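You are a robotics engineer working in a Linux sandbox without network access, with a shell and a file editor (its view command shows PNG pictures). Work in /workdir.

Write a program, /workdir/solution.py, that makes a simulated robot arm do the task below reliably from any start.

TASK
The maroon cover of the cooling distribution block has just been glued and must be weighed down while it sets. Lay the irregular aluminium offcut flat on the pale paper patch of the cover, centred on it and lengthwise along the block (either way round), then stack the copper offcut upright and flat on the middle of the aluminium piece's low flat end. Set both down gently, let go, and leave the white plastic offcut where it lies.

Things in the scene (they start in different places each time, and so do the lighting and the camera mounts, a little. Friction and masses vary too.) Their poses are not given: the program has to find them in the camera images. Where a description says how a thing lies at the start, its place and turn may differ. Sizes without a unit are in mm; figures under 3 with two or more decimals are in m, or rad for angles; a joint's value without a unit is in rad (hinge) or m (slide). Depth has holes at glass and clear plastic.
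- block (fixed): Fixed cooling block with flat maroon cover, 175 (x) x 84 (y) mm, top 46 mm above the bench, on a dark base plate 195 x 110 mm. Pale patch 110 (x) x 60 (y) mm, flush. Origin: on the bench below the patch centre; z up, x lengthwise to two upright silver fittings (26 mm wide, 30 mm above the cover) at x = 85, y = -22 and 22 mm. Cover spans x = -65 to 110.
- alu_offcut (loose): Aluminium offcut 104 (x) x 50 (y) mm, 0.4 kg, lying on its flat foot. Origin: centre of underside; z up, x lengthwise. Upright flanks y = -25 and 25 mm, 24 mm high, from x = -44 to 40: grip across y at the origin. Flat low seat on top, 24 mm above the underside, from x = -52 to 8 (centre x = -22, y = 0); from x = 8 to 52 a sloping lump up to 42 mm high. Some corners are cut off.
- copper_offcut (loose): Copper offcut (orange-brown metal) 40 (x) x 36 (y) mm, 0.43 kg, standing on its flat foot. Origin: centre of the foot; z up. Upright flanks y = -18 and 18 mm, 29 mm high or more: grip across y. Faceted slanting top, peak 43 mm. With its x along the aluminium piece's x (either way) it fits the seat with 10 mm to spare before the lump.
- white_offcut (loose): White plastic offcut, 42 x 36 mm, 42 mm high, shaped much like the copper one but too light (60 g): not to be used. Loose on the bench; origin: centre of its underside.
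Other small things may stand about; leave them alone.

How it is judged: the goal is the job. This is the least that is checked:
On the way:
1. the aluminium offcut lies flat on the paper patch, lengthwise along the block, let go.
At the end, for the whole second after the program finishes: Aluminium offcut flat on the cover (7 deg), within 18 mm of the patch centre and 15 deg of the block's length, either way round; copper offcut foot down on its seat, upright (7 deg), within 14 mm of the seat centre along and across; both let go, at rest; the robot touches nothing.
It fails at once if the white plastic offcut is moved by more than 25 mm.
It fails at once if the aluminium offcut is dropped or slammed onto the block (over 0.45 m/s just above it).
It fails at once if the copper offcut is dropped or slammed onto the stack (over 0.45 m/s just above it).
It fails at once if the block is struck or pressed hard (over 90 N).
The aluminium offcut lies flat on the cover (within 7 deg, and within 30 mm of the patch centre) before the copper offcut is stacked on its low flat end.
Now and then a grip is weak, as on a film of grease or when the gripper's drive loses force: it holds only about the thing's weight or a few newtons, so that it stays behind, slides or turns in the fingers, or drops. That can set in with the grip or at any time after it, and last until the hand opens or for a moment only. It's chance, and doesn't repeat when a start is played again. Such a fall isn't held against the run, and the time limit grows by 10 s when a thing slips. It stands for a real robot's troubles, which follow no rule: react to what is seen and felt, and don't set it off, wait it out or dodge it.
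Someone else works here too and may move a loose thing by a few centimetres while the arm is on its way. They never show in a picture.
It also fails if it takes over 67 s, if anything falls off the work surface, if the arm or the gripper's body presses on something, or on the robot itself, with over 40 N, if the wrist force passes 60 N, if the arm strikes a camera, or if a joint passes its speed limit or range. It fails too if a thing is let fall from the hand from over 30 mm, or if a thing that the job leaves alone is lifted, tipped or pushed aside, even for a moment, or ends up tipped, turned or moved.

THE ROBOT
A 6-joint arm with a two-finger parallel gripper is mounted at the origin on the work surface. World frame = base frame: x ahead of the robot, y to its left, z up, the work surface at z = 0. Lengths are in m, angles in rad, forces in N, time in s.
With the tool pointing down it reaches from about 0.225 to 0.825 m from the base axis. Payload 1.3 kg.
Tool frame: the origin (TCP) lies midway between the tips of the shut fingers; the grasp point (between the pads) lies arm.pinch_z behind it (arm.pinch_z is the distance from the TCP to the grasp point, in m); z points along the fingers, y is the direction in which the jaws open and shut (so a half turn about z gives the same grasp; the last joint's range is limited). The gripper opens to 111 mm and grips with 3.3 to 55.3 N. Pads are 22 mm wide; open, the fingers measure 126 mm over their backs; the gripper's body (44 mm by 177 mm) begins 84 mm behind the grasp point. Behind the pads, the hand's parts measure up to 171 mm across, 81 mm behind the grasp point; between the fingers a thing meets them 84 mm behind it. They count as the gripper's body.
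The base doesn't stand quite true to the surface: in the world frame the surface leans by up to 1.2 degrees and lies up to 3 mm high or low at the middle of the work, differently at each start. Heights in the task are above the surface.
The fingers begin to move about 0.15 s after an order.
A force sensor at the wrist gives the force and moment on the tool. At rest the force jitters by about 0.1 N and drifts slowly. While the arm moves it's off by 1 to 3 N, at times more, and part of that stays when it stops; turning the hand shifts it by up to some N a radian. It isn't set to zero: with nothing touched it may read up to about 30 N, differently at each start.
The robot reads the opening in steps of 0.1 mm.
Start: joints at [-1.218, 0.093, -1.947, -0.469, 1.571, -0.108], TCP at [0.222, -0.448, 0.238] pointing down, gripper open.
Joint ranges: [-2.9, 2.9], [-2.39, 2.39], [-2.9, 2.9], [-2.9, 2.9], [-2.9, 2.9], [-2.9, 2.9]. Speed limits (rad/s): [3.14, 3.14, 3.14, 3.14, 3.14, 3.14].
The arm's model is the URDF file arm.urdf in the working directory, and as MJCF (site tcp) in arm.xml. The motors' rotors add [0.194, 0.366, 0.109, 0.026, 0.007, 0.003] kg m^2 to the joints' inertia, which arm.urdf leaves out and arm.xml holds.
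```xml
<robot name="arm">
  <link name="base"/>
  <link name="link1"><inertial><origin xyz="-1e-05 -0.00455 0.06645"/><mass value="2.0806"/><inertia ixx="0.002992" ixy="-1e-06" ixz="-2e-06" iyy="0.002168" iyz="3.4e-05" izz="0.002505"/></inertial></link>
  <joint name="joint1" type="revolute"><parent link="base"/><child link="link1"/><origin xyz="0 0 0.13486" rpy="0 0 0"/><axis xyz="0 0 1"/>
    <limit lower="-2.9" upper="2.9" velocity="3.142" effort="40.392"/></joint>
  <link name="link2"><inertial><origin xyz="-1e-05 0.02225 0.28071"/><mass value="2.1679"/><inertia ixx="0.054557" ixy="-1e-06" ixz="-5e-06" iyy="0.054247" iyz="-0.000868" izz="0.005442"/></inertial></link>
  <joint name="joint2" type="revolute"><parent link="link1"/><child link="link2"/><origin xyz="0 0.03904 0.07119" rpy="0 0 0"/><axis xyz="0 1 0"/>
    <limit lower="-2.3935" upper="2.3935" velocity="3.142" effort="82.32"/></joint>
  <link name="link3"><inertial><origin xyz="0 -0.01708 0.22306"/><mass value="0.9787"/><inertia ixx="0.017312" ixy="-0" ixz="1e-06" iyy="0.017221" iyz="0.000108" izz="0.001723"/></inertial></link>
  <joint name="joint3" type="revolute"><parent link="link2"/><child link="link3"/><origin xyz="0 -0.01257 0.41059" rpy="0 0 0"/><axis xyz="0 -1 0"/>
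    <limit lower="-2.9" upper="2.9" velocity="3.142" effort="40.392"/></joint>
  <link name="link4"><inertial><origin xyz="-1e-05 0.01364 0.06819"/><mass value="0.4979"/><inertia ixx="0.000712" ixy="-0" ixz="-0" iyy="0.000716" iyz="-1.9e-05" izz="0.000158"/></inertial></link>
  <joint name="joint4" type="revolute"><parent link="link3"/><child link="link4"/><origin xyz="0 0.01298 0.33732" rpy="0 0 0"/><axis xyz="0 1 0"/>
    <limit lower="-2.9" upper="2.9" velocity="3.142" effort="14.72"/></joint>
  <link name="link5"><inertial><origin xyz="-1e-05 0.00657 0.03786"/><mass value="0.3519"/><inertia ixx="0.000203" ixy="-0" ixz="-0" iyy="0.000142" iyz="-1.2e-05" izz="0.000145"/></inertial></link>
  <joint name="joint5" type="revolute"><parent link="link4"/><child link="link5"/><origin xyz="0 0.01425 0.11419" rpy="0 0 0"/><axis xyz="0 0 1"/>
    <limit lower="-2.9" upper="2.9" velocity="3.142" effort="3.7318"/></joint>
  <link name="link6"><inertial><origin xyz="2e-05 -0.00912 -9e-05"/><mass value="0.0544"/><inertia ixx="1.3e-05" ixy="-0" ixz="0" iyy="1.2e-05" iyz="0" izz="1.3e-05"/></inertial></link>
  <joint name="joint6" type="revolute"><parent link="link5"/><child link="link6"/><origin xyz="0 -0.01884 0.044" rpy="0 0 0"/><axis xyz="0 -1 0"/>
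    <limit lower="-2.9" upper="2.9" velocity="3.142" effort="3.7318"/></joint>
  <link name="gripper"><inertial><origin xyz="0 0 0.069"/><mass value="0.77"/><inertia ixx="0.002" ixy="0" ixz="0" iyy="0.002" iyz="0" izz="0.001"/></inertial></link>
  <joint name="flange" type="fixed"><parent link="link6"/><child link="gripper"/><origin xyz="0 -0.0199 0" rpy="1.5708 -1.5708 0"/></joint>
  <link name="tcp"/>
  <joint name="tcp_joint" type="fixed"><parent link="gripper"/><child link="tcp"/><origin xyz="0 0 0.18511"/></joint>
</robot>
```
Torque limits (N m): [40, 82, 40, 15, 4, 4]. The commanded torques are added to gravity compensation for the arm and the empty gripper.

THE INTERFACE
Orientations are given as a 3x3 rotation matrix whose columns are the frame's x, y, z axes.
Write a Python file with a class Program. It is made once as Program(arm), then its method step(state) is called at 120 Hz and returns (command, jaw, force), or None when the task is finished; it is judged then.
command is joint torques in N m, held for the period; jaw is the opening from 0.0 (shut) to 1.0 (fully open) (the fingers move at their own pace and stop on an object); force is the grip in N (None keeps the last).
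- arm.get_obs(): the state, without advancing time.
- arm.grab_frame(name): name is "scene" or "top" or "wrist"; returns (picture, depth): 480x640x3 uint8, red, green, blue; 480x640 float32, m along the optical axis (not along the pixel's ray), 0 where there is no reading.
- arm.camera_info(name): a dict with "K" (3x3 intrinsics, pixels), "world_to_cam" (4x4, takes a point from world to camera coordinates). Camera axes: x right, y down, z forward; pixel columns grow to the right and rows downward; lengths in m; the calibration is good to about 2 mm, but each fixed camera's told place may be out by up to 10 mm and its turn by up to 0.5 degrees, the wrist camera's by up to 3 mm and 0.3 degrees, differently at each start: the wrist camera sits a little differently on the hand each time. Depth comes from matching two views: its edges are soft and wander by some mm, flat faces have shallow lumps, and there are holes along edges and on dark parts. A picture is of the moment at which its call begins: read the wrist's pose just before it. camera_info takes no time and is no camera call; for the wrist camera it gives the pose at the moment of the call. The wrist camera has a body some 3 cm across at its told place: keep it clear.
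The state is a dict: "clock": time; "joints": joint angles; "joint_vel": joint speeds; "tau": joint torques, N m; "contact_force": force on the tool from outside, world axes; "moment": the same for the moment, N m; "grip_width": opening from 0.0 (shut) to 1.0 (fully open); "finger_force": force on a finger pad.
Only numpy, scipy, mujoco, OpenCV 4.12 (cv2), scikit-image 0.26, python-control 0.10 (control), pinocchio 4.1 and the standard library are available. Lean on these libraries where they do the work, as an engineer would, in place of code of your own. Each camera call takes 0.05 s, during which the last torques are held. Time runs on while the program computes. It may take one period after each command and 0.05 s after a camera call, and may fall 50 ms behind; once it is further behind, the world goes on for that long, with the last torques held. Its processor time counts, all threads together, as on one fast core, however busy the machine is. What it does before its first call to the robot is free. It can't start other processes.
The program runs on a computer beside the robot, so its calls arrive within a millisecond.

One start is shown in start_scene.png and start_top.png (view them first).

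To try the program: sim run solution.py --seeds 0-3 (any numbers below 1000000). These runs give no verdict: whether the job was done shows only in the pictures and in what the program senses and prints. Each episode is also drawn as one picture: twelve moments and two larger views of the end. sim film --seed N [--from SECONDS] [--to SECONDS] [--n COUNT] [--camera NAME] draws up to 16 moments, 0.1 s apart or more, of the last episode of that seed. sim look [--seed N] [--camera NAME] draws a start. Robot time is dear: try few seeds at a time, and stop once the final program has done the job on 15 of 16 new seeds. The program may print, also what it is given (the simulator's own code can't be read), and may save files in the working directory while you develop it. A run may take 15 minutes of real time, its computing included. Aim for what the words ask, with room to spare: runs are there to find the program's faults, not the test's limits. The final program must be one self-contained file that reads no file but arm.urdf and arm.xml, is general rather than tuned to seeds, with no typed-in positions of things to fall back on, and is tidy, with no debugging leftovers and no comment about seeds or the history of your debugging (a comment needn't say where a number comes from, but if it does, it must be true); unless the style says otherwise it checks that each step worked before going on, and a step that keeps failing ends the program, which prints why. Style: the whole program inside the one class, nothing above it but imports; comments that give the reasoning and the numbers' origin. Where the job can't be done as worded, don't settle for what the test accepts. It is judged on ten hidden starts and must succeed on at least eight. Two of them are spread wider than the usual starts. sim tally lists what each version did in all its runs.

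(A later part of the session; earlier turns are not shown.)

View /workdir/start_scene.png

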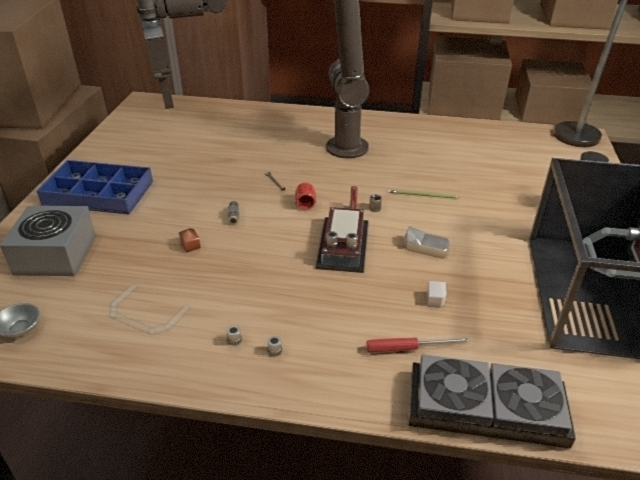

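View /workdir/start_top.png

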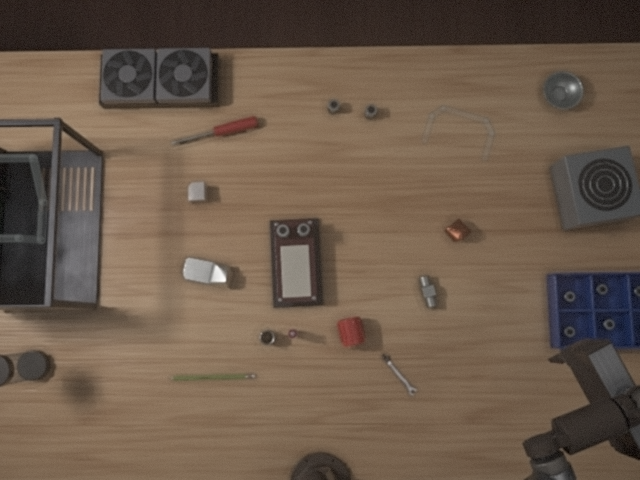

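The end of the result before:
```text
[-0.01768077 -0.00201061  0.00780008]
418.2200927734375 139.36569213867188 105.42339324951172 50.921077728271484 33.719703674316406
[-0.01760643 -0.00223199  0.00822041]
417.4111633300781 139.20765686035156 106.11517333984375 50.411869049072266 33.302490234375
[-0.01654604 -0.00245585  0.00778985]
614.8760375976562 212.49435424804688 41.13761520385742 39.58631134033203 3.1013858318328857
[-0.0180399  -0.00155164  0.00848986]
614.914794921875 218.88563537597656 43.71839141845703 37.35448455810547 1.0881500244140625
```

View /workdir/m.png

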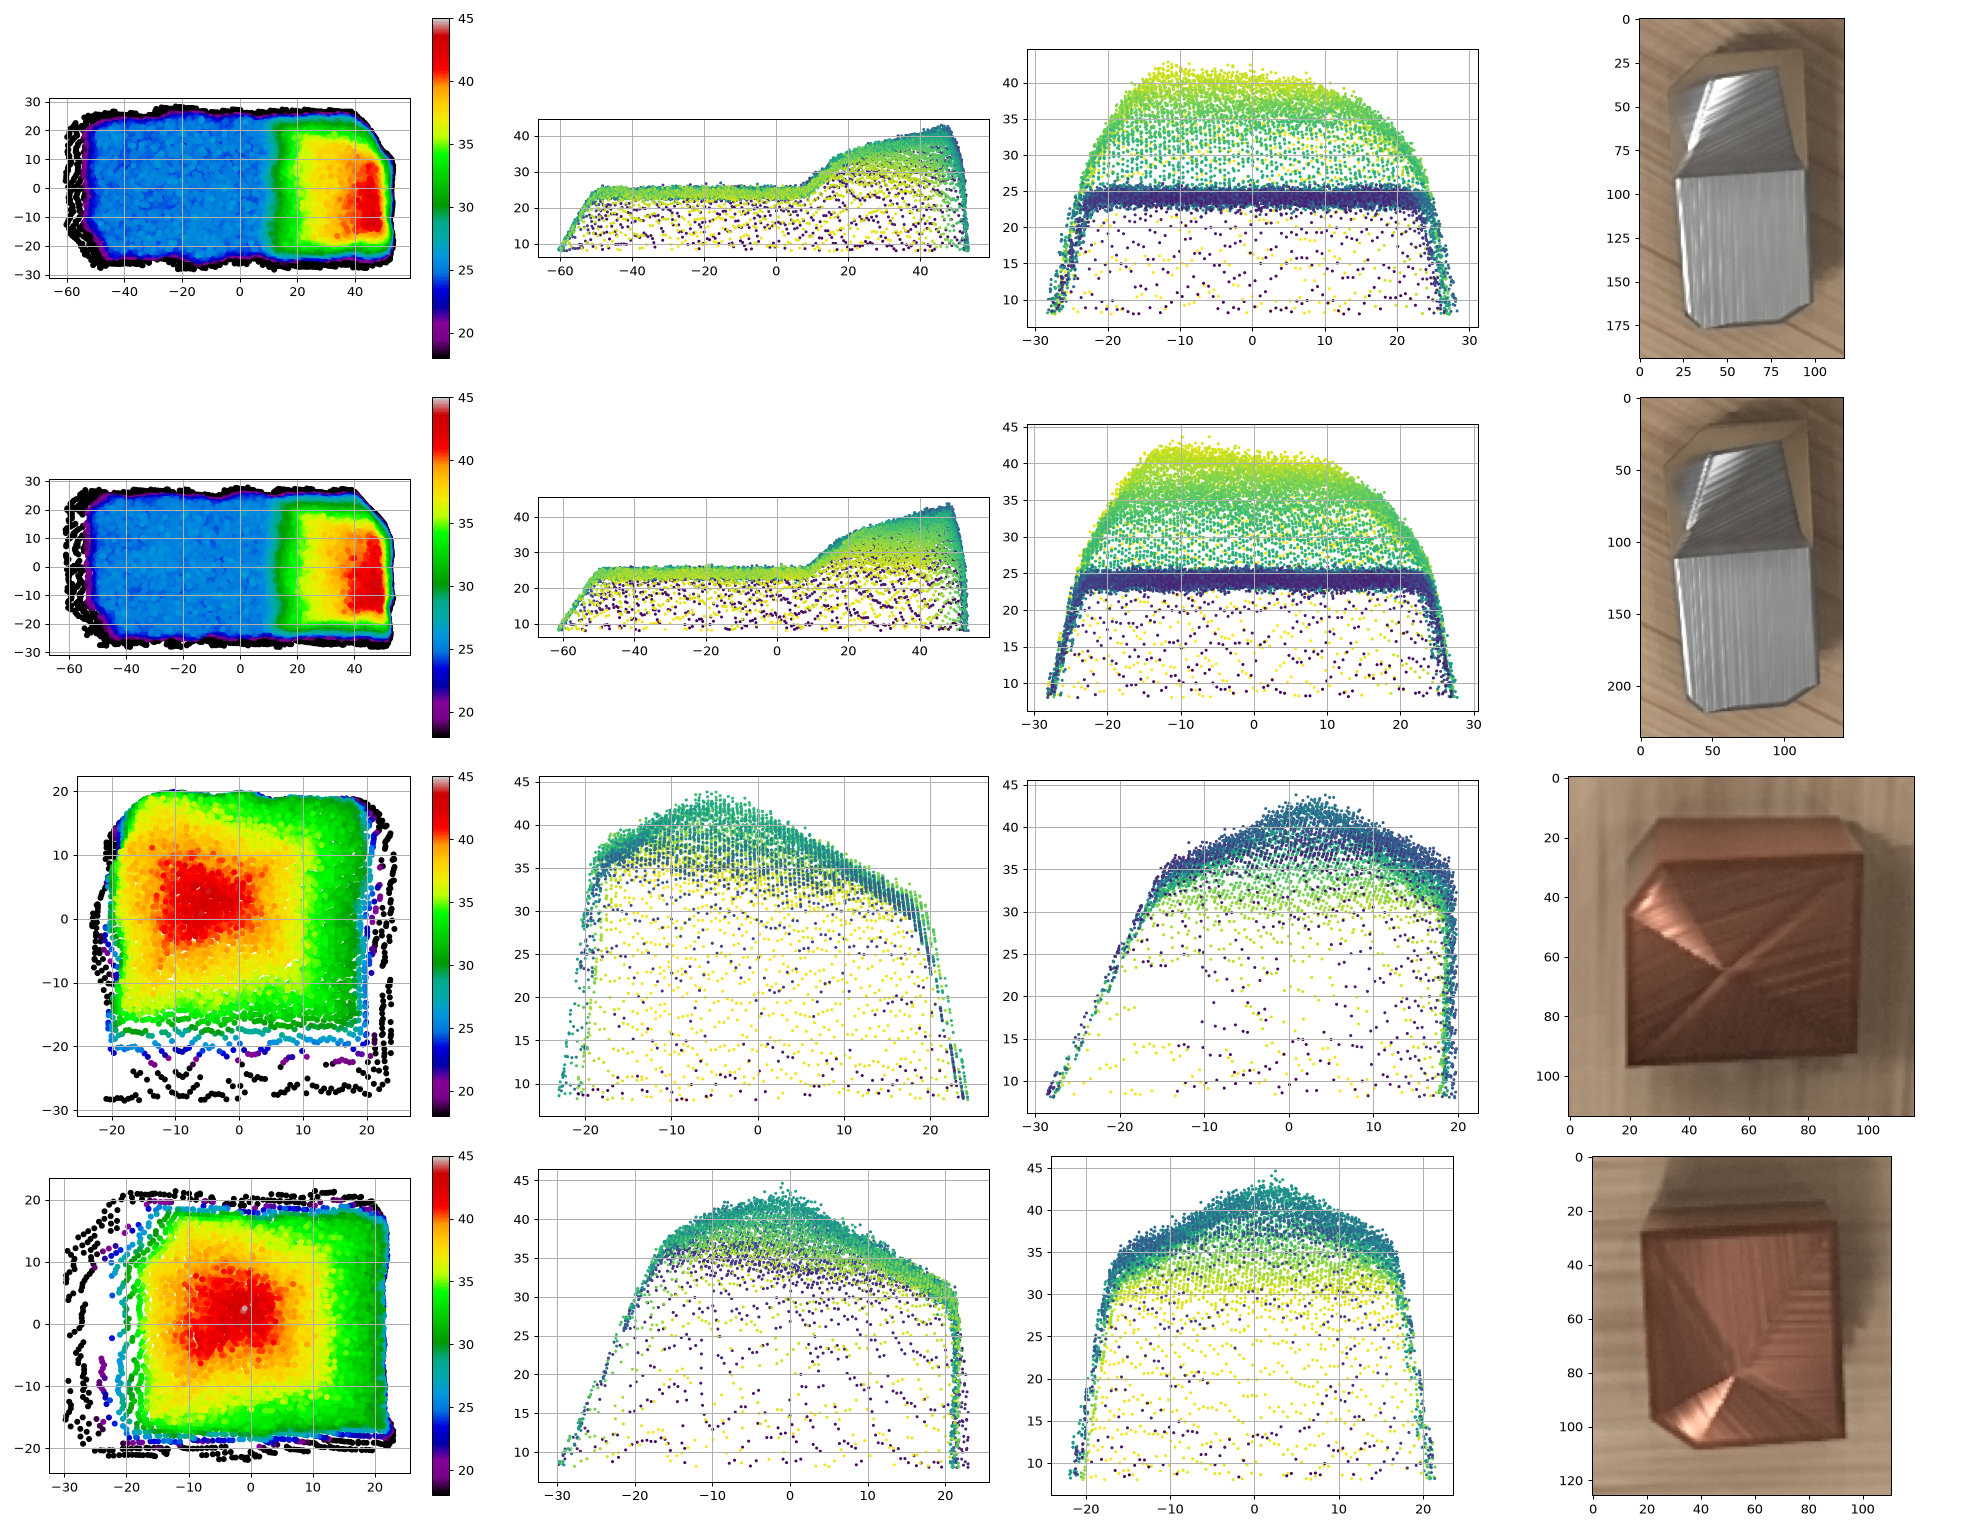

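```bash
cd /workdir; cat > solution.py <<'E'
import itertools
from types import SimpleNamespace

import cv2
import mujoco
import numpy as np
from scipy.interpolate import CubicSpline
from scipy.spatial import ConvexHull
from scipy.spatial.transform import Rotation


class Program:
    """Weighs the glued cover down: aluminium offcut on the patch, copper offcut on its seat.

    The top camera says roughly where things are. The wrist camera gives full poses, by fitting
    polyhedra to its depth: before a grip, in the hand and after letting go. The job is a
    generator that sets the joint reference and yields once a period; step() servoes to it.
    Poses are 4x4 matrices in the world frame. Units are m, rad, N and s unless stated.
    """

    class Retry(Exception):
        """A step went wrong, the hand is empty, and the piece can be tried again."""

    class GiveUp(Exception):
        """The job cannot go on."""

    DT = 1 / 120
    TRIES = 5             # per piece; more would not fit in the time allowed

    # The angles are read behind springy gears with play (measured: about 1100 N m/rad at joint
    # 1), the speeds at the motors. KP stays far below the gears' stiffness and KD_MOTOR below
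    # rotor inertia / DT, or the joints ring. KD_LINK damps the links' swing on the gears.
    KP = np.array([280.0, 650.0, 380.0, 90.0, 16.0, 14.0])
    KD_MOTOR = np.array([14.0, 28.0, 9.0, 2.0, 0.3, 0.15])
    KD_LINK = np.array([10.0, 14.0, 6.0, 0.8, 0.1, 0.0])
    # Friction, rounded from logged free motion: dry, its growth with the load, and viscous.
    DRY = np.array([1.5, 3.8, 1.4, 0.55, 0.1, 0.11])
    DRY_PER_LOAD = 0.18
    VISCOUS = np.array([1.2, 1.3, 0.9, 0.7, 0.3, 0.33])

    JOINT_LIMITS = np.array([2.8, 2.3, 2.8, 2.8, 2.8, 2.3])  # joint 6: camera clear of the arm
    JOINT_SPEED = 2.0     # peak planned; the limit is 3.14
    JAW_SPAN = 0.111
    GRIP_FORCE = 45.0     # ten times a piece's weight
    TRAVEL_HEIGHT = 0.14  # fingertips above the finished stack (46 + 24 + 43 mm)
    COVER_HEIGHT = 0.046
    SEAT = (-0.022, 0.0, 0.024)
    LEVEL = np.radians(4)  # a fitted tilt below this is taken for noise
    GOOD_FIT = 0.0013     # rms distance from the points to the model

    def __init__(self, arm):
        self.arm = arm
        cv2.setNumThreads(1)
        self.model = mujoco.MjModel.from_xml_path("arm.xml")
        self.data = mujoco.MjData(self.model)

        # Shapes in mm. Main sizes are from the task; the cut corners, the facets and the base
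        # plate's height are read off wrist-camera depth.
        prism, box = self._prism, self._box
        lump_foot = [(8, 25), (40, 25), (52, 12), (52, -25), (8, -25)]
        self.alu = self._solid(
            [prism([(-52, -15), (-52, 20), (-46, 25), *lump_foot, (-44, -25)], 24),
             prism(lump_foot, 24) + [(48, -16, 42), (46, 10, 40), (20, -20, 33), (20, 18, 34)]],
            name="aluminium", size=(0.104, 0.050), mass=0.40, grip_height=0.005,
            grip_turns=(0, 180), grip_shifts=(0.002, -0.018, 0.022))
        shoulders = [(20, -18, 29), (20, 18, 31), (-13, 18, 35), (-20, 11, 36), (-20, -18, 33)]
        self.copper = self._solid(
            [shoulders + [(x, y, 0) for x, y, _ in shoulders] + [(-5, 3, 43)]],
            name="copper", size=(0.040, 0.036), mass=0.43, grip_height=0.007,
            grip_turns=(0, 180, 90, -90), grip_shifts=(0.0,))
        self.block = self._solid([box(-65, 110, 42, 46), box(-75, 120, 55, 8), box(72, 98, 35, 76)])

        self.bench = None             # plane z = a x + b y + c, as the wrist camera sees it
        self.top_view = None
        self.top_error = np.zeros(3)  # takes the top camera's points to the wrist camera's

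        self.state = self.q_ref = self.last_state = None
        self.v_ref, self.a_ref, self.integral = np.zeros((3, 6))
        self.opening = self.JAW_SPAN
        self.payload = 0.0
        self.job = self._job()

    def step(self, state):
        self.state = state
        if self.q_ref is None:
            self.q_ref, self.last_state = np.array(state["joints"]), state
        try:
            next(self.job)
        except StopIteration:
            return None
        except (self.GiveUp, self.Retry) as reason:
            self._say(f"stopped: {reason}")
            return None
        # Pictures and fits take time, so the servo reads the state afresh.
        return self._servo(self.arm.get_obs()), self.opening / self.JAW_SPAN, self.GRIP_FORCE

    def _say(self, text):
        print(f"{self.state['clock']:5.1f} s  {text}")

    # ---------------------------------------------------------------- the job

    def _job(self):
        yield
        yield from self._find_block()
        for _ in range(self.TRIES):
            yield from self._put(self.alu)
            if (yield from self._put(self.copper)):
                self._say("done: both offcuts are in place")
                return
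        raise self.GiveUp("the aluminium offcut does not stay on the patch")

    def _put(self, piece):
        """Move a piece until it is seen in place. False if the aluminium needs redoing first."""
        reason = None
        for attempt in range(self.TRIES + 1):
            try:
                view = yield from self._find(piece)
                if self._in_place(piece):
                    shift, turn, tilt = self._misplacement(piece)
                    self._say(f"{piece.name} in place: {shift * 1e3:.1f} mm off centre, turned "
                              f"{np.degrees(turn):.1f} deg, tilted {np.degrees(tilt):.1f} deg")
                    return True
                if attempt == self.TRIES:
                    break
                origin = piece.pose
                yield from self._pick(piece, view)
                yield from self._carry(piece, self._goal(piece))
                if piece is self.copper and not self._in_place(self.alu, slack=1.6):
                    self._say("the aluminium has been moved: putting the copper back")
                    yield from self._carry(piece, origin)
                    yield from self._set_down(piece, origin)
                    return False
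                yield from self._set_down(piece, self._goal(piece))
                reason = "it does not end up where it is set down"
            except self.Retry as error:
                reason = str(error)
                self._say(f"{piece.name}: {reason}")
        raise self.GiveUp(f"{piece.name} offcut failed {self.TRIES} times: {reason}")

    def _goal(self, piece):
        if piece is self.alu:
            return self.block.pose @ self._pose((0, 0, self.COVER_HEIGHT))
        return self._levelled(self.alu.pose) @ self._pose(self.SEAT)

    def _misplacement(self, piece):
        """Distance, turn (either way round) and tilt from the piece's goal."""
        error = np.linalg.inv(self._goal(piece)) @ piece.pose
        shift = max(np.hypot(*error[:2, 3]), abs(error[2, 3]) - 0.002)
        return shift, abs(self._wrap(2 * self._yaw(error))) / 2, self._tilt(piece.pose)

    def _in_place(self, piece, slack=1.0):
        """About half of what the task allows: a regrip would not do much better."""
        shift, turn, tilt = self._misplacement(piece)
        return (shift < 0.008 * slack and tilt < np.radians(6)
                and (piece is self.copper or turn < np.radians(6) * slack))

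    def _find_block(self):
        self.top_view = yield from self._look("top")
        rough = self._block_pose(self.top_view)
        if rough is None:
            raise self.GiveUp("the top camera does not show the block")
        for height in (0.17, 0.21):  # the whole cover is in the picture from here up
            yield from self._move(self._hand_over(rough, height, back=0.0), speed=0.6)
            view = yield from self._look("wrist")
            self.bench = view.bench
            self.block.pose = self._block_pose(view)
            if self.block.pose is not None:
                self.top_error = self.block.pose[:3, 3] - rough[:3, 3]
                return
        raise self.GiveUp("the wrist camera does not show the block")

    def _find(self, piece):
        """Measure a piece's pose: where it was last, else where the top camera suggests."""
        for source in ("last pose", "top picture", "new top picture"):
            if source == "new top picture":
                # Back to the side where the arm started, out of the top camera's way.
                yield from self._travel(self.top_view.hand)
                self.top_view = yield from self._look("top")
            if source == "last pose":
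                guesses = [] if piece.pose is None else [piece.pose]
            elif source == "top picture" and piece.pose is not None:
                continue
            else:
                guesses = self._guesses(piece)
            for guess in guesses:
                self.opening = self.JAW_SPAN
                yield from self._travel(self._hand_over(guess, self.TRAVEL_HEIGHT + 0.01))
                view = yield from self._look("wrist")
                if self._locate(piece, view, guess):
                    if piece is self.copper:
                        self._recheck_alu(view)
                    return view
        raise self.Retry("not found in the pictures")

    def _pick(self, piece, view):
        """Grip a piece and raise it just clear of what it stands on."""
        # Look again with the fingertips just above the piece: someone may have moved it.
        standoff = self._pose((0, 0, -0.05))
        for _ in range(3):
            grasp = self._plan_grasp(piece, view)
            self.opening = grasp.opening
            yield from self._travel(grasp.hand @ standoff)
            planned_for = piece.pose
            view = yield from self._look("wrist")
            if not self._locate(piece, view, planned_for):
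                raise self.Retry("it is no longer under the hand")
            shift, angle = self._difference(piece.pose, planned_for)
            if shift < 0.005 and angle < np.radians(7):
                break
            self._say(f"{piece.name} is not where it was seen: aiming again")
        else:
            raise self.Retry("it keeps moving")

        if (yield from self._move(grasp.hand, speed=0.12, stop=self._force_guard(9.0))):
            yield from self._move(self._hand_ref() @ standoff)
            raise self.Retry("a finger met something on the way down")
        yield from self._set_jaws(0.0)
        piece.held_width = self._width()
        piece.in_hand = np.linalg.inv(grasp.hand) @ self._levelled(planned_for)
        if abs(piece.held_width - grasp.width) > 0.003:
            yield from self._let_go(grasp.opening)
            raise self.Retry(f"the jaws closed to {piece.held_width * 1e3:.1f} mm")

        # From 12 mm up, a grip that fails has done no harm and is simply made again.
        self.payload = piece.mass
        yield from self._move(self._pose((0, 0, 0.012)) @ grasp.hand)
        view = yield from self._look("wrist")
        shift, angle = self._update_in_hand(piece, view)
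        if shift > 0.006 or angle > np.radians(7):
            self.payload = 0.0
            yield from self._move(grasp.hand, speed=0.04, stop=self._force_guard(8.0))
            yield from self._let_go(grasp.opening)
            raise self.Retry("it slipped as it was lifted")

    def _carry(self, piece, goal):
        """Take the held piece over its goal, low and unhurried so that a fall stays small."""
        def lost():
            return self._width() < piece.held_width / 2

        start, end = self._hand_ref(), self._hand_for(goal, piece.in_hand)
        clear = self._highest_between(piece, piece.pose[:2, 3], goal[:2, 3]) + 0.016
        for hand in (start, end):
            lowest = self._apply(hand @ piece.in_hand, piece.corners)[:, 2].min()
            raised = self._pose((0, 0, max(clear - lowest, 0.0))) @ hand
            if (yield from self._move(raised, speed=0.25, stop=lost)):
                break
        piece.pose = self._hand() @ piece.in_hand
        view = yield from self._look("wrist")
        shift, angle = self._update_in_hand(piece, view)
        if lost():
            self.payload = 0.0
            yield from self._rise()
            raise self.Retry("it fell from the hand")
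        if shift > 0.006 or angle > np.radians(7):
            self._say(f"{piece.name} has slipped in the hand: allowing for it")
        if piece is self.copper:
            self._recheck_alu(view)

    def _set_down(self, piece, goal):
        """Lower the held piece until it is felt to stand, then let go."""
        hand = self._hand_for(goal, piece.in_hand)
        above = hand.copy()
        above[2, 3] = max(self._hand_ref()[2, 3], hand[2, 3] + 0.007)
        shift, angle = self._difference(above, self._hand_ref())
        if shift > 0.004 or angle > self.LEVEL:
            yield from self._move(above)
        # The support takes the piece's 4 N first; 3 N more stands out of the sensor's error.
        touched = self._force_guard(7.0)
        if not (yield from self._move(self._pose((0, 0, 0.007)) @ hand, speed=0.08, stop=touched)):
            if not (yield from self._move(self._pose((0, 0, -0.012)) @ hand, speed=0.022,
                                          stop=touched)):
                raise self.GiveUp(f"nothing is felt under the {piece.name}: not letting it fall")
        piece.pose = self._hand() @ piece.in_hand
        yield from self._let_go(piece.held_width + 0.024)

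    def _let_go(self, opening):
        self.payload = 0.0
        yield from self._set_jaws(opening)
        yield from self._move(self._hand_ref() @ self._pose((0, 0, -0.05)), speed=0.2)

    # ---------------------------------------------------------------- planning

    def _plan_grasp(self, piece, view):
        """The most upright grip with room for the hand, from which the piece can be set down.

        An upright piece is gripped from straight above. For one that has fallen askew or on its
        side, the hand shares the tilt between picking up and setting down.
        """
        pose, goal = self._levelled(piece.pose), self._goal(piece)
        points = view.points[::2, ::2][view.valid[::2, ::2]]
        points = points[np.linalg.norm(points - pose[:3, 3], axis=1) < 0.18]
        others = points[self._distance(piece, points) > 0.005]
        options = []
        for turn, shift, pitch, rise in itertools.product(
                piece.grip_turns, piece.grip_shifts, (0, 15, -15, 30, -30, 45, -45), (0, 0.007)):
            pinch = self._pose((shift, 0, piece.grip_height + rise + self.arm.pinch_z),
                               self._down(np.radians(turn)))
            grip = (pinch @ self._pose(rotation=self._rotation((0, np.radians(pitch), 0)))
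                    @ self._pose((0, 0, self.arm.pinch_z)))
            hand = pose @ grip
            lean = np.pi - self._tilt(hand)
            across_x = turn % 180 != 0
            if lean < np.radians(55):
                cost = (3 * (lean ** 2 + np.radians(pitch) ** 2) + 0.1 * abs(self._twist(hand))
                        + across_x + 30 * abs(shift) + 70 * rise)
                options.append((cost, hand, grip, piece.size[0 if across_x else 1]))
        for _, hand, grip, width in sorted(options, key=lambda option: option[0]):
            x, y, z = self._apply(np.linalg.inv(hand), others).T
            # The gripper's body and the camera, then the fingers, each with a few mm to spare.
            if np.sum((z < -0.085) & (x > -0.03) & (x < 0.03 + 0.06 * (z < -0.14))
                      & (abs(y) < 0.095)) > 3:
                continue
            beside = (abs(x) < 0.014) & (z < 0.002)
            for opening in width + np.array([0.03, 0.02, 0.012]):
                thickness = 0.011 - 0.15 * z[beside]
                if np.sum(abs(y[beside]) < opening / 2 + thickness) > 3:
                    continue
                if self._reachable(hand) and self._reachable(
                        self._hand_for(goal, np.linalg.inv(grip), hand)):
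                    return SimpleNamespace(hand=hand, width=width, opening=opening)
                break
        raise self.Retry("it lies so that no grip can set it on its foot")

    def _hand_for(self, goal, in_hand, start=None):
        """Hand pose that puts a held piece on the goal, the easier way round."""
        start = self._hand_ref() if start is None else start
        half_turn = self._pose(rotation=self._rotation((0, 0, np.pi)))
        hands = [goal @ turn @ np.linalg.inv(in_hand) for turn in (np.eye(4), half_turn)]
        return min(hands, key=lambda hand: self._effort(hand, start))

    def _hand_over(self, pose, height, back=0.02):
        """Hand above a thing and along it, set back so that the camera looks nearly straight down."""
        hands = [self._pose((*pose[:2, 3], height), self._down(self._yaw(pose) + turn))
                 @ self._pose((-back, 0, 0)) for turn in (0, np.pi)]
        return min(hands, key=lambda hand: self._effort(hand, self._hand_ref()))

    def _effort(self, hand, start):
        twist = self._twist(hand)
        return abs(twist - self._twist(start)) + 5 * (abs(twist) > 2) + 20 * (not self._reachable(hand))

    def _highest_between(self, piece, start, end):
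        """World z of the tallest thing that the carried piece passes over."""
        top = self.top_view
        raised = top.valid & (top.height > 0.012) & (top.height < 0.12)
        xy = top.points[raised][:, :2] + self.top_error[:2]
        way = end - start
        along = np.clip((xy - start) @ way / max(way @ way, 1e-9), 0, 1)
        radius = np.hypot(*piece.size) / 2 + 0.012
        passed = np.linalg.norm(xy - start - along[:, None] * way, axis=1) < radius
        least = self.COVER_HEIGHT + (0.042 if piece is self.copper else 0.0)  # the lump's top
        return top.height[raised][passed].max(initial=least) + self.bench @ (*end, 1)

    # ---------------------------------------------------------------- seeing

    def _look(self, camera):
        """Colour, world points and heights above the bench, taken with the arm at rest."""
        yield from self._settle()
        hand, half_open = self._hand(), self._width() / 2
        info = self.arm.camera_info(camera)
        rgb, depth = self.arm.grab_frame(camera)
        depth = cv2.medianBlur(depth, 3)
        stride = 1
        if camera == "wrist":
            stride = 2  # still about 1 mm between points
            depth, rgb = self._sharpen(depth)[::2, ::2], rgb[::2, ::2]
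        to_world = np.linalg.inv(info["world_to_cam"])
        rows, columns = np.mgrid[0:480:stride, 0:640:stride].astype(np.float32)
        rays = cv2.transform(np.dstack([columns, rows]), to_world[:3, :3] @ np.linalg.inv(info["K"]))
        points = rays * depth[..., None] + to_world[:3, 3].astype(np.float32)
        x, y, z = cv2.split(cv2.transform(points, np.linalg.inv(hand)[:3]))
        fingers = (z < 0.003) & (abs(x) < 0.02) & (abs(abs(y) - half_open - 0.02) < 0.023)
        body = (z < -0.06) & (abs(x) < 0.05) & (abs(y) < 0.1)
        valid = (depth > 0) & ~fingers & ~body
        if camera == "top":
            valid &= np.hypot(points[..., 0], points[..., 1]) < 0.9  # the arm's reach, and a margin
        bench = self._bench_plane(points[valid][::37])
        height = points[..., 2] - bench[0] * points[..., 0] - bench[1] * points[..., 1] - bench[2]
        yield
        return SimpleNamespace(rgb=rgb, points=points, height=height, valid=valid, bench=bench,
                               hand=hand, pixel_area=(depth * stride / info["K"][0][0]) ** 2)

    @staticmethod
    def _sharpen(depth):
        """Undo the smear at depth steps: its near side joins the near surface, the rest is dropped."""
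        window = cv2.getStructuringElement(cv2.MORPH_ELLIPSE, (7, 7))
        near = cv2.erode(np.where(depth > 0, depth, np.float32(9)), window)
        step = cv2.dilate(depth, window) - near
        at_edge = np.where(depth - near < 0.35 * step, near, np.float32(0))
        return np.where((step > 0.009) & (depth > 0), at_edge, depth)

    def _bench_plane(self, points):
        points = points[abs(points[:, 2]) < 0.035]  # allows for the lean and the cameras' errors
        if len(points) < 50:
            raise self.Retry("the bench is not in the picture")
        terms = np.c_[points[:, :2], np.ones(len(points))]
        plane = np.array([0, 0, np.median(points[:, 2])])
        for _ in range(6):
            miss = abs(terms @ plane - points[:, 2])
            near = miss <= np.percentile(miss, 70)
            plane = np.linalg.lstsq(terms[near], points[near, 2], rcond=None)[0]
        return plane

    def _blobs(self, view, mask):
        """Connected parts of a mask, with their bounding rectangles seen from above."""
        mask = cv2.morphologyEx((mask & view.valid).astype(np.uint8), cv2.MORPH_OPEN,
                                np.ones((3, 3), np.uint8))
        count, labels, stats, _ = cv2.connectedComponentsWithStats(mask, connectivity=4)
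        for label in range(1, count):
            left, top, width, height, pixels = stats[label]
            if pixels < 80:
                continue
            rows, columns = np.nonzero(labels[top:top + height, left:left + width] == label)
            index = rows + top, columns + left
            points = view.points[index]
            centre, size, angle = cv2.minAreaRect(np.ascontiguousarray(points[:, :2]) * 1000)
            centre = np.array(centre) / 1000
            yaw = np.radians(angle + 90 * (size[0] < size[1]))
            yield SimpleNamespace(
                index=index, points=points, size=np.array([max(size), min(size)]) / 1000,
                pose=self._pose((*centre, view.bench @ (*centre, 1)), self._rotation((0, 0, yaw))),
                height=np.percentile(view.height[index], 95), area=view.pixel_area[index].sum(),
                colour=np.median(view.rgb[index], axis=0))

    def _block_pose(self, view):
        """The cover by its height and size, the fittings for its direction, the patch for its centre."""
        at_cover = abs(view.height - self.COVER_HEIGHT) < 0.01
        covers = [blob for blob in self._blobs(view, (view.height > 0.03) & (view.height < 0.09))
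                  if np.all(abs(blob.size - (0.175, 0.084)) < 0.025)
                  and at_cover[blob.index].mean() > 0.5]
        if not covers:
            return None
        cover = min(covers, key=lambda blob: np.linalg.norm(blob.size - (0.175, 0.084)))
        fittings = cover.points[view.height[cover.index] >= cover.height].mean(axis=0)
        green = view.rgb[..., 1]  # the channel in which paper and maroon differ most
        threshold, _ = cv2.threshold(green[cover.index], 0, 255, cv2.THRESH_OTSU)
        pale = np.zeros_like(at_cover)
        pale[cover.index] = green[cover.index] > threshold
        patches = [blob for blob in self._blobs(view, pale & at_cover)
                   if np.all(abs(blob.size - (0.110, 0.060)) < 0.007)]
        # If glare hides the patch's edge, its centre is 22.5 mm from the cover's.
        pose, offset = (patches[0].pose, 0.0) if patches else (cover.pose, -0.0225)
        if (fittings - pose[:3, 3]) @ pose[:3, 0] < 0:
            pose = pose @ self._pose(rotation=self._rotation((0, 0, np.pi)))
        pose = pose @ self._pose((offset, 0, 0))
        return pose if self.bench is None else self._levelled(pose)

    def _colour_fits(self, piece, colour):
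        """Aluminium is grey. Copper is saturated and between red and yellow, unlike red plastic."""
        red, green, blue = colour
        saturation = (red - blue) / max(red, 1)
        if piece is self.alu:
            return abs(red - green) < 0.28 * red
        return saturation > 0.25 and 0.12 < (green - blue) / (red - blue) < 0.6

    def _guesses(self, piece):
        """Rough poses of the two things in the top picture that look most like the piece."""
        def mismatch(blob):
            return (np.linalg.norm((*(blob.size - piece.size), blob.height - 0.038))
                    + 0.03 * (not self._colour_fits(piece, blob.colour)))

        view = self.top_view
        mask = view.valid & (view.height > 0.015)
        for solid in self._supports(piece):
            mask[mask] = self._distance(solid, view.points[mask] + self.top_error) > 0.01
        blobs = sorted(self._blobs(view, mask), key=mismatch)
        poses = [self._pose(self.top_error) @ blob.pose for blob in blobs if mismatch(blob) < 0.06]
        return [pose for pose in poses if 0.24 < np.hypot(*pose[:2, 3]) < 0.83][:2]

    def _supports(self, piece):
        return [self.block] if piece is self.alu else [self.block, self.alu]

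    def _loose(self, view, near, radius, known):
        """Mask of what stands near a pose and is none of the known solids."""
        mask = view.valid & (view.height > 0.01)
        mask[mask] = np.linalg.norm(view.points[mask][:, :2] - near[:2, 3], axis=1) < radius
        for solid in known:
            mask[mask] = self._distance(solid, view.points[mask]) > 0.006
        return mask

    def _locate(self, piece, view, guess):
        """Find a piece near a guess in a wrist picture, however it lies; update its pose."""
        footprint = piece.size[0] * piece.size[1]
        blobs = [blob for blob in self._blobs(view, self._loose(view, guess, 0.17, self._supports(piece)))
                 if 0.4 < blob.area / footprint < 1.8 and self._colour_fits(piece, blob.colour)
                 and 0.7 < blob.size[0] / piece.size[0] < 1.6]
        blobs.sort(key=lambda blob: np.linalg.norm(blob.pose[:2, 3] - guess[:2, 3]))
        any_way = Rotation.create_group("O").as_matrix()
        for blob in blobs:
            for turns in (any_way[any_way[:, 2, 2] > 0.9], any_way):
                starts = []
                for turn in turns:
                    corners = piece.corners @ turn.T
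                    middle = (corners.max(axis=0) + corners.min(axis=0)) / 2
                    shift = (-middle[0], -middle[1], blob.height - corners[:, 2].max())
                    starts.append(blob.pose @ self._pose(shift, turn))
                pose, misfit = self._fit(piece, blob.points, starts)
                if misfit < self.GOOD_FIT and (turns is any_way or self._tilt(pose) < self.LEVEL):
                    piece.pose = pose
                    return True
        return False

    def _update_in_hand(self, piece, view):
        """Measure how the held piece sits now; return how far it has slid and turned."""
        expected = view.hand @ piece.in_hand
        points = view.points[self._loose(view, expected, piece.size[0] / 2 + 0.025, self._supports(piece))]
        points = points[abs(self._apply(np.linalg.inv(view.hand), points)[:, 1])
                        < piece.held_width / 2 + 0.005]
        if len(points) < 100:
            return np.inf, np.inf
        # Between flat pads a piece can only slide, or pivot about the jaws' axis.
        pinch = self._pose((0, 0, -self.arm.pinch_z))
        from_pinch = np.linalg.inv(pinch) @ piece.in_hand
        pose, misfit = self._fit(piece, points, [
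            view.hand @ pinch @ self._pose((0, 0, slide), self._rotation((0, pitch, 0))) @ from_pinch
            for pitch in (0, -0.35, 0.35) for slide in (0, 0.012)])
        if misfit > 1.5 * self.GOOD_FIT:
            return np.inf, np.inf
        slip = np.linalg.inv(view.hand @ pinch) @ pose @ np.linalg.inv(from_pinch)
        pitch = Rotation.from_matrix(slip[:3, :3]).as_rotvec()[1]
        pitch *= abs(pitch) > self.LEVEL
        slide = slip[:3, 3] * (1, 0, 1)
        piece.in_hand = pinch @ self._pose(slide, self._rotation((0, pitch, 0))) @ from_pinch
        piece.pose = pose
        return np.linalg.norm(slide), abs(pitch)

    def _recheck_alu(self, view):
        """Refresh the aluminium's pose from a picture taken above it, past the copper."""
        if np.linalg.norm(view.hand[:2, 3] - self.alu.pose[:2, 3]) > 0.06:
            return
        points = view.points[self._loose(view, self.alu.pose, 0.09, [self.block, self.copper])
                             & (view.height > self.COVER_HEIGHT)]
        if len(points) < 300:
            return
        for shifts in ([(0, 0)], itertools.product((-0.025, 0, 0.025), repeat=2)):
            pose, misfit = self._fit(self.alu, points,
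                                     [self.alu.pose @ self._pose((x, y, 0)) for x, y in shifts])
            if misfit < self.GOOD_FIT:
                self.alu.pose = pose
                return

    def _fit(self, solid, points, starts):
        """Best pose and its rms misfit: all starts on a few points, then the best on many."""
        poses = np.array(starts)
        for count, scales in ((250, np.geomspace(0.008, 0.002, 10)), (1200, [0.002] * 8)):
            sample = points[np.random.default_rng(0).permutation(len(points))[:count]]
            for scale in scales:  # Gauss-Newton on point-to-face distance, Cauchy weights
                local = (sample - poses[:, None, :3, 3]) @ poses[:, :3, :3]
                distance, normal = self._nearest_face(solid, local)
                # Turns are scaled by a 30 mm lever so that one damping suits all six unknowns.
                jacobian = np.concatenate([normal, np.cross(local, normal) / 0.03], axis=2)
                weighted = (jacobian / (1 + (distance / scale) ** 2)[..., None]).transpose(0, 2, 1)
                change = np.linalg.solve(weighted @ jacobian + 0.5 * np.eye(6),
                                         weighted @ distance[..., None])
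                poses[:, :3, 3:] += poses[:, :3, :3] @ change[:, :3]
                poses[:, :3, :3] = poses[:, :3, :3] @ self._rotation(change[:, 3:, 0] / 0.03)
            misfit = np.sqrt(np.mean(np.minimum(distance ** 2, 0.004 ** 2), axis=1))
            # A pose that reaches into the bench is wrong however well it fits.
            corners = solid.corners @ poses[:, :3, :3].transpose(0, 2, 1) + poses[:, None, :3, 3]
            sunk = (corners[..., :2] @ self.bench[:2] + self.bench[2] - corners[..., 2]).max(axis=1)
            misfit += 0.3 * np.maximum(sunk - 0.003, 0)
            poses = poses[[misfit.argmin()]]
        return poses[0], misfit.min()

    # ---------------------------------------------------------------- geometry

    @staticmethod
    def _prism(outline, height):
        return [(x, y, z) for x, y in outline for z in (0, height)]

    def _box(self, x_from, x_to, half_width, height):
        return self._prism(itertools.product((x_from, x_to), (-half_width, half_width)), height)

    @staticmethod
    def _solid(parts, **facts):
        """A union of convex parts, each given by its corners in mm."""
        parts = [np.array(part) / 1000 for part in parts]
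        faces = [np.unique(ConvexHull(part).equations.round(6), axis=0) for part in parts]
        return SimpleNamespace(faces=faces, corners=np.vstack(parts), pose=None, **facts)

    @staticmethod
    def _nearest_face(solid, local):
        """Signed distance (positive outside) and face normal, for points in the solid's frame."""
        distance, normal = np.full(local.shape[:-1], np.inf), np.zeros(local.shape)
        for faces in solid.faces:
            beyond = local @ faces[:, :3].T + faces[:, 3]
            face = beyond.argmax(axis=-1)
            beyond = np.take_along_axis(beyond, face[..., None], axis=-1)[..., 0]
            normal = np.where((beyond < distance)[..., None], faces[face, :3], normal)
            distance = np.minimum(beyond, distance)
        return distance, normal

    def _distance(self, solid, points):
        local = self._apply(np.linalg.inv(solid.pose), points).T
        return np.min([(faces[:, :3] @ local + faces[:, 3:]).max(axis=0) for faces in solid.faces], axis=0)

    @staticmethod
    def _pose(position=(0, 0, 0), rotation=np.eye(3)):
        pose = np.eye(4)
        pose[:3, :3], pose[:3, 3] = rotation, position
        return pose

    @staticmethod
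    def _apply(pose, points):
        return points @ pose[:3, :3].T + pose[:3, 3]

    @staticmethod
    def _rotation(vector):
        return Rotation.from_rotvec(vector).as_matrix()

    @staticmethod
    def _swing(start, end):
        """Rotation vector of the shortest turn from one unit vector to another."""
        axis = np.cross(start, end)
        sine = np.linalg.norm(axis)
        return axis * np.arctan2(sine, np.dot(start, end)) / max(sine, 1e-12)

    @staticmethod
    def _difference(first, second):
        return (np.linalg.norm(first[:3, 3] - second[:3, 3]),
                Rotation.from_matrix(first[:3, :3].T @ second[:3, :3]).magnitude())

    @staticmethod
    def _wrap(angle):
        return (angle + np.pi) % (2 * np.pi) - np.pi

    @staticmethod
    def _yaw(pose):
        return np.arctan2(pose[1, 0], pose[0, 0])

    def _down(self, yaw):
        return self._rotation((0, 0, yaw)) @ np.diag([1.0, -1.0, -1.0])

    def _up(self):
        normal = np.array([-self.bench[0], -self.bench[1], 1])
        return normal / np.linalg.norm(normal)

    def _tilt(self, pose):
        return np.arccos(np.clip(pose[:3, 2] @ self._up(), -1, 1))

    def _levelled(self, pose):
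        """Square a nearly level pose to the bench, about its top, where the fit is surest."""
        if self._tilt(pose) > self.LEVEL:
            return pose
        top = self._pose((0, 0, 0.03))
        rotation = self._rotation(self._swing(pose[:3, 2], self._up())) @ pose[:3, :3]
        return self._pose((pose @ top)[:3, 3], rotation) @ np.linalg.inv(top)

    def _hand_coordinates(self, hand):
        """Position, lean from straight down and yaw; the yaw wraps where joint 6 cannot go."""
        lean = self._swing((0, 0, -1), hand[:3, 2])
        yaw = self._yaw(self._rotation(-lean) @ hand[:3, :3])
        bearing = np.arctan2(hand[1, 3], hand[0, 3])
        return np.r_[hand[:3, 3], lean, bearing + self._wrap(yaw - bearing)]

    def _twist(self, hand):
        """The hand's yaw from the arm's bearing, which is about what joint 6 must supply."""
        return self._hand_coordinates(hand)[6] - np.arctan2(hand[1, 3], hand[0, 3])

    # ---------------------------------------------------------------- moving

    def _kinematics(self, joints):
        self.data.qpos[:] = joints
        mujoco.mj_kinematics(self.model, self.data)
        mujoco.mj_comPos(self.model, self.data)
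        site, jacobian = self.data.site("tcp"), np.zeros((6, 6))
        mujoco.mj_jacSite(self.model, self.data, jacobian[:3], jacobian[3:], site.id)
        return self._pose(site.xpos, site.xmat.reshape(3, 3)), jacobian

    def _hand(self):
        return self._kinematics(self.state["joints"])[0]

    def _hand_ref(self):
        return self._kinematics(self.q_ref)[0]

    def _width(self):
        return self.state["grip_width"] * self.JAW_SPAN

    def _joint_path(self, hand, knots):
        """Joint angles along a straight line to a hand pose; None if it is out of reach."""
        path = [self.q_ref]
        line = np.linspace(self._hand_coordinates(self._hand_ref()), self._hand_coordinates(hand), knots)
        for point in line[1:]:
            joints, rotation = path[-1], self._rotation(point[3:6]) @ self._down(point[6])
            for _ in range(12):
                now, jacobian = self._kinematics(joints)
                error = np.r_[point[:3] - now[:3, 3], cv2.Rodrigues(rotation @ now[:3, :3].T)[0][:, 0]]
                change = np.linalg.solve(jacobian, error)
                joints = joints + change / max(1, abs(change).max() / 0.5)
                if abs(error).max() < 1e-4:
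                    break
            else:
                return None
            if np.any(abs(joints) > self.JOINT_LIMITS) or joints[2] > -0.15:  # elbow stays bent
                return None
            path.append(joints)
        return np.array(path)

    def _reachable(self, hand):
        return self._joint_path(hand, 4) is not None

    def _move(self, hand, speed=0.45, stop=None):
        """Straight minimum-jerk move at a given peak speed. True if stop() cut it short."""
        path = self._joint_path(hand, 11)
        if path is None:
            raise self.GiveUp(f"the hand cannot reach {hand[:3, 3].round(3)}")
        knots = np.linspace(0, 1, len(path))
        spline = CubicSpline(knots, path)
        length = np.linalg.norm(hand[:3, 3] - self._hand_ref()[:3, 3])
        sweep = abs(spline(knots, 1)).max()
        # The profile peaks at 1.875 L/T in speed and 5.8 L/T^2 in acceleration, which is
        # held to 1.2 m/s^2 at the hand and 8 rad/s^2 at the joints.
        duration = max(0.35, 1.875 * max(length / speed, sweep / self.JOINT_SPEED),
                       np.sqrt(5.8 * max(length / 1.2, sweep / 8)))
        for u in np.linspace(0, 1, round(duration / self.DT) + 1)[1:]:
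            s = u ** 3 * (10 - 15 * u + 6 * u ** 2)
            rate = 30 * (u * (1 - u)) ** 2 / duration
            acceleration = 60 * u * (1 - u) * (1 - 2 * u) / duration ** 2
            yield from self._follow(spline, s, rate, acceleration)
            if stop and stop():
                braking = 1 / max(length / 2.5, sweep / 15)  # about twice as hard as planned
                while rate > 0 and s < 1:
                    rate = max(rate - braking * self.DT, 0)
                    s = min(s + rate * self.DT, 1)
                    yield from self._follow(spline, s, rate, -braking)
                yield from self._follow(spline, s, 0, 0)
                return True
        return False

    def _follow(self, spline, s, rate, acceleration):
        self.q_ref, self.v_ref = spline(s), spline(s, 1) * rate
        self.a_ref = spline(s, 1) * acceleration + spline(s, 2) * rate ** 2
        yield

    def _rise(self):
        hand = self._hand_ref()
        if hand[2, 3] < self.TRAVEL_HEIGHT - 0.005:
            hand[2, 3] = self.TRAVEL_HEIGHT
            yield from self._move(hand)

    def _travel(self, hand):
        """Empty-handed: up, across and down."""
        yield from self._rise()
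        if hand[2, 3] < self.TRAVEL_HEIGHT:
            yield from self._move(self._pose((0, 0, self.TRAVEL_HEIGHT - hand[2, 3])) @ hand)
        yield from self._move(hand)

    def _force_guard(self, limit):
        """Test for a push on the hand, against the present reading: the sensor has no zero."""
        rest = np.array(self.state["contact_force"])

        def pushed():
            push = self.state["contact_force"] - rest
            return push[2] > limit or np.linalg.norm(push) > 2.5 * limit
        return pushed

    def _settle(self):
        """Wait, 0.5 s at most, until no joint has moved 1 mrad in 0.05 s."""
        history = []
        while len(history) < 60:
            history.append(self.state["joints"])
            if len(history) > 6 and np.ptp(history[-7:], axis=0).max() < 0.001:
                return
            yield

    def _set_jaws(self, opening):
        """Order an opening and wait until the fingers, which start 0.15 s late, have stopped."""
        self.opening = opening
        widths = []
        while len(widths) < 300:
            widths.append(self._width())
            if len(widths) > 42 and np.ptp(widths[-14:]) < 0.00025:
                return
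            yield

    def _servo(self, state):
        """Inverse dynamics, friction and payload fed forward; PID for the rest."""
        joints = np.array(state["joints"])
        elapsed = max(state["clock"] - self.last_state["clock"], self.DT)
        link_speed = (joints - self.last_state["joints"]) / elapsed
        self.last_state = state

        weight = self._kinematics(self.q_ref)[1][2] * 9.81 * self.payload
        self.data.qvel[:] = self.data.qacc[:] = 0
        mujoco.mj_inverse(self.model, self.data)
        gravity = self.data.qfrc_inverse.copy()
        self.data.qvel[:], self.data.qacc[:] = self.v_ref, self.a_ref
        mujoco.mj_inverse(self.model, self.data)
        load = self.data.qfrc_inverse + weight

        error = self.q_ref - joints
        dry = self.DRY + self.DRY_PER_LOAD * abs(load)
        friction = dry * np.tanh(self.v_ref / 0.008) + self.VISCOUS * self.v_ref
        # The integral leaves the last 0.5 mrad alone, or it would hunt against the friction,
        # and is capped at the friction so that it cannot press hard on anything.
        beyond = error - np.clip(error, -0.0005, 0.0005)
        self.integral = np.clip(self.integral + 3 * self.KP * beyond * self.DT, -dry, dry)
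        return (load - gravity + friction + self.KP * error + self.integral
                + self.KD_MOTOR * (self.v_ref - state["joint_vel"])
                + self.KD_LINK * (self.v_ref - link_speed))
E
cat > tail.py <<'E'

import pickle, time, sys
Base = Program
class Rec:
    def __init__(s, a): s.a=a; s.fr=[]; s.pinch_z=a.pinch_z; s.get_obs=a.get_obs; s.camera_info=a.camera_info
    def grab_frame(s,n):
        st,ci=s.a.get_obs(),s.a.camera_info(n); r=s.a.grab_frame(n); s.fr.append((n,st,ci)+tuple(r)); return r
class Program(Base):
    def __init__(s, arm):
        Base.__init__(s, Rec(arm)); s.log=[]; s.fits=[]
    def _fit(s, solid, pts, starts):
        t=time.process_time(); p,m=Base._fit(s,solid,pts,starts)
        s.fits.append((s.state['clock'],solid.name,pts,p,m,s.bench,s.block.pose))
        s._say(f"   {sys._getframe(1).f_code.co_name[:8]} {solid.name[:3]} n={len(pts)} h={len(starts)} xy={(p[:2,3]*1e3).round(1)} z={(p[2,3]-s.bench@(*p[:2,3],1))*1e3:.1f} yaw={np.degrees(s._yaw(p)):.1f} tilt={np.degrees(s._tilt(p)):.1f} rms={m*1e3:.2f}")
        return p,m
    def _update_in_hand(s,p,v):
        r=Base._update_in_hand(s,p,v); s._say(f"      slip {r[0]*1e3:.1f} mm {np.degrees(r[1]):.1f} w={s._width()*1e3:.1f} ff={s.state['finger_force']:.1f}"); return r
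    def inject(s,r): return r
    def step(s, st):
        r=Base.step(s,st)
        if r is None:
            f='/workdir/data/r_%d.pkl'%(time.time()*1000%1e9); print(f)
            s.out=(s.log,s.arm.fr,s.fits); pickle.dump(s.out,open(f,'wb')); return None
        s.log.append(dict(s.last_state,q=s.q_ref,cmd=r[0],ff=0*r[0],p=s._hand()[:3,3],pr=s._hand_ref()[:3,3]))
        return s.inject(r)
E
cat solution.py tail.py > dbg.py; sim run dbg.py --seeds 1
```

```text
seed 1: ran (24.32 s, 0.13 s of it while the program computed)
  peaks (forces smoothed over 0.04 s; joint_speed as a share of its limit): {'wrist_N': 4.74, 'joint_speed': 0.48}
  printed:
      3.8 s     _locate alu n=2634 h=4 xy=[416.6 138.7] z=0.2 yaw=34.3 tilt=0.2 rms=0.54
      5.0 s     _locate alu n=4982 h=4 xy=[417.1 139.2] z=1.5 yaw=33.7 tilt=0.1 rms=0.48
      6.8 s     _update_ alu n=8328 h=6 xy=[414.4 144.1] z=12.1 yaw=34.8 tilt=0.3 rms=0.69
      6.8 s        slip 1.3 mm 0.0 w=49.7 ff=45.0
      9.0 s     _update_ alu n=8402 h=6 xy=[616.8  74.1] z=68.5 yaw=21.3 tilt=0.4 rms=0.67
      9.0 s        slip 0.1 mm 0.0 w=49.7 ff=45.0
     12.8 s     _locate alu n=3700 h=4 xy=[619.3  73.3] z=46.7 yaw=21.3 tilt=0.1 rms=0.46
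     12.8 s  aluminium in place: 3.6 mm off centre, turned 1.0 deg, tilted 0.1 deg
     13.7 s     _locate cop n=822 h=4 xy=[614.2 217.1] z=0.7 yaw=1.0 tilt=3.2 rms=0.53
     15.2 s     _locate cop n=1895 h=4 xy=[614.7 216.6] z=1.8 yaw=0.8 tilt=3.9 rms=0.50
     17.0 s     _update_ cop n=3145 h=6 xy=[613.1 224.9] z=13.1 yaw=1.3 tilt=2.5 rms=0.86
     17.0 s        slip 0.9 mm 0.0 w=35.8 ff=45.0
     19.0 s     _update_ cop n=3121 h=6 xy=[597.9  68.2] z=104.3 yaw=21.5 tilt=2.2 rms=0.93
     19.0 s        slip 0.0 mm 0.0 w=35.8 ff=45.0
     19.0 s     _recheck alu n=4594 h=1 xy=[619.5  73.3] z=47.5 yaw=21.2 tilt=0.1 rms=0.84
     22.9 s     _locate cop n=1459 h=4 xy=[600.6  65.6] z=70.8 yaw=21.4 tilt=3.6 rms=0.43
     22.9 s     _recheck alu n=2415 h=1 xy=[619.1  72.6] z=47.8 yaw=21.4 tilt=2.6 rms=1.93
     22.9 s     _recheck alu n=2415 h=9 xy=[619.1  72.6] z=47.8 yaw=21.4 tilt=2.6 rms=1.93
     22.9 s  copper in place: 1.2 mm off centre, turned 0.2 deg, tilted 3.6 deg
     22.9 s  done: both offcuts are in place
    /workdir/data/r_217035265.pkl
seed 1 drawn, picture: /workdir/pics/film_4_1.png
1 run
```

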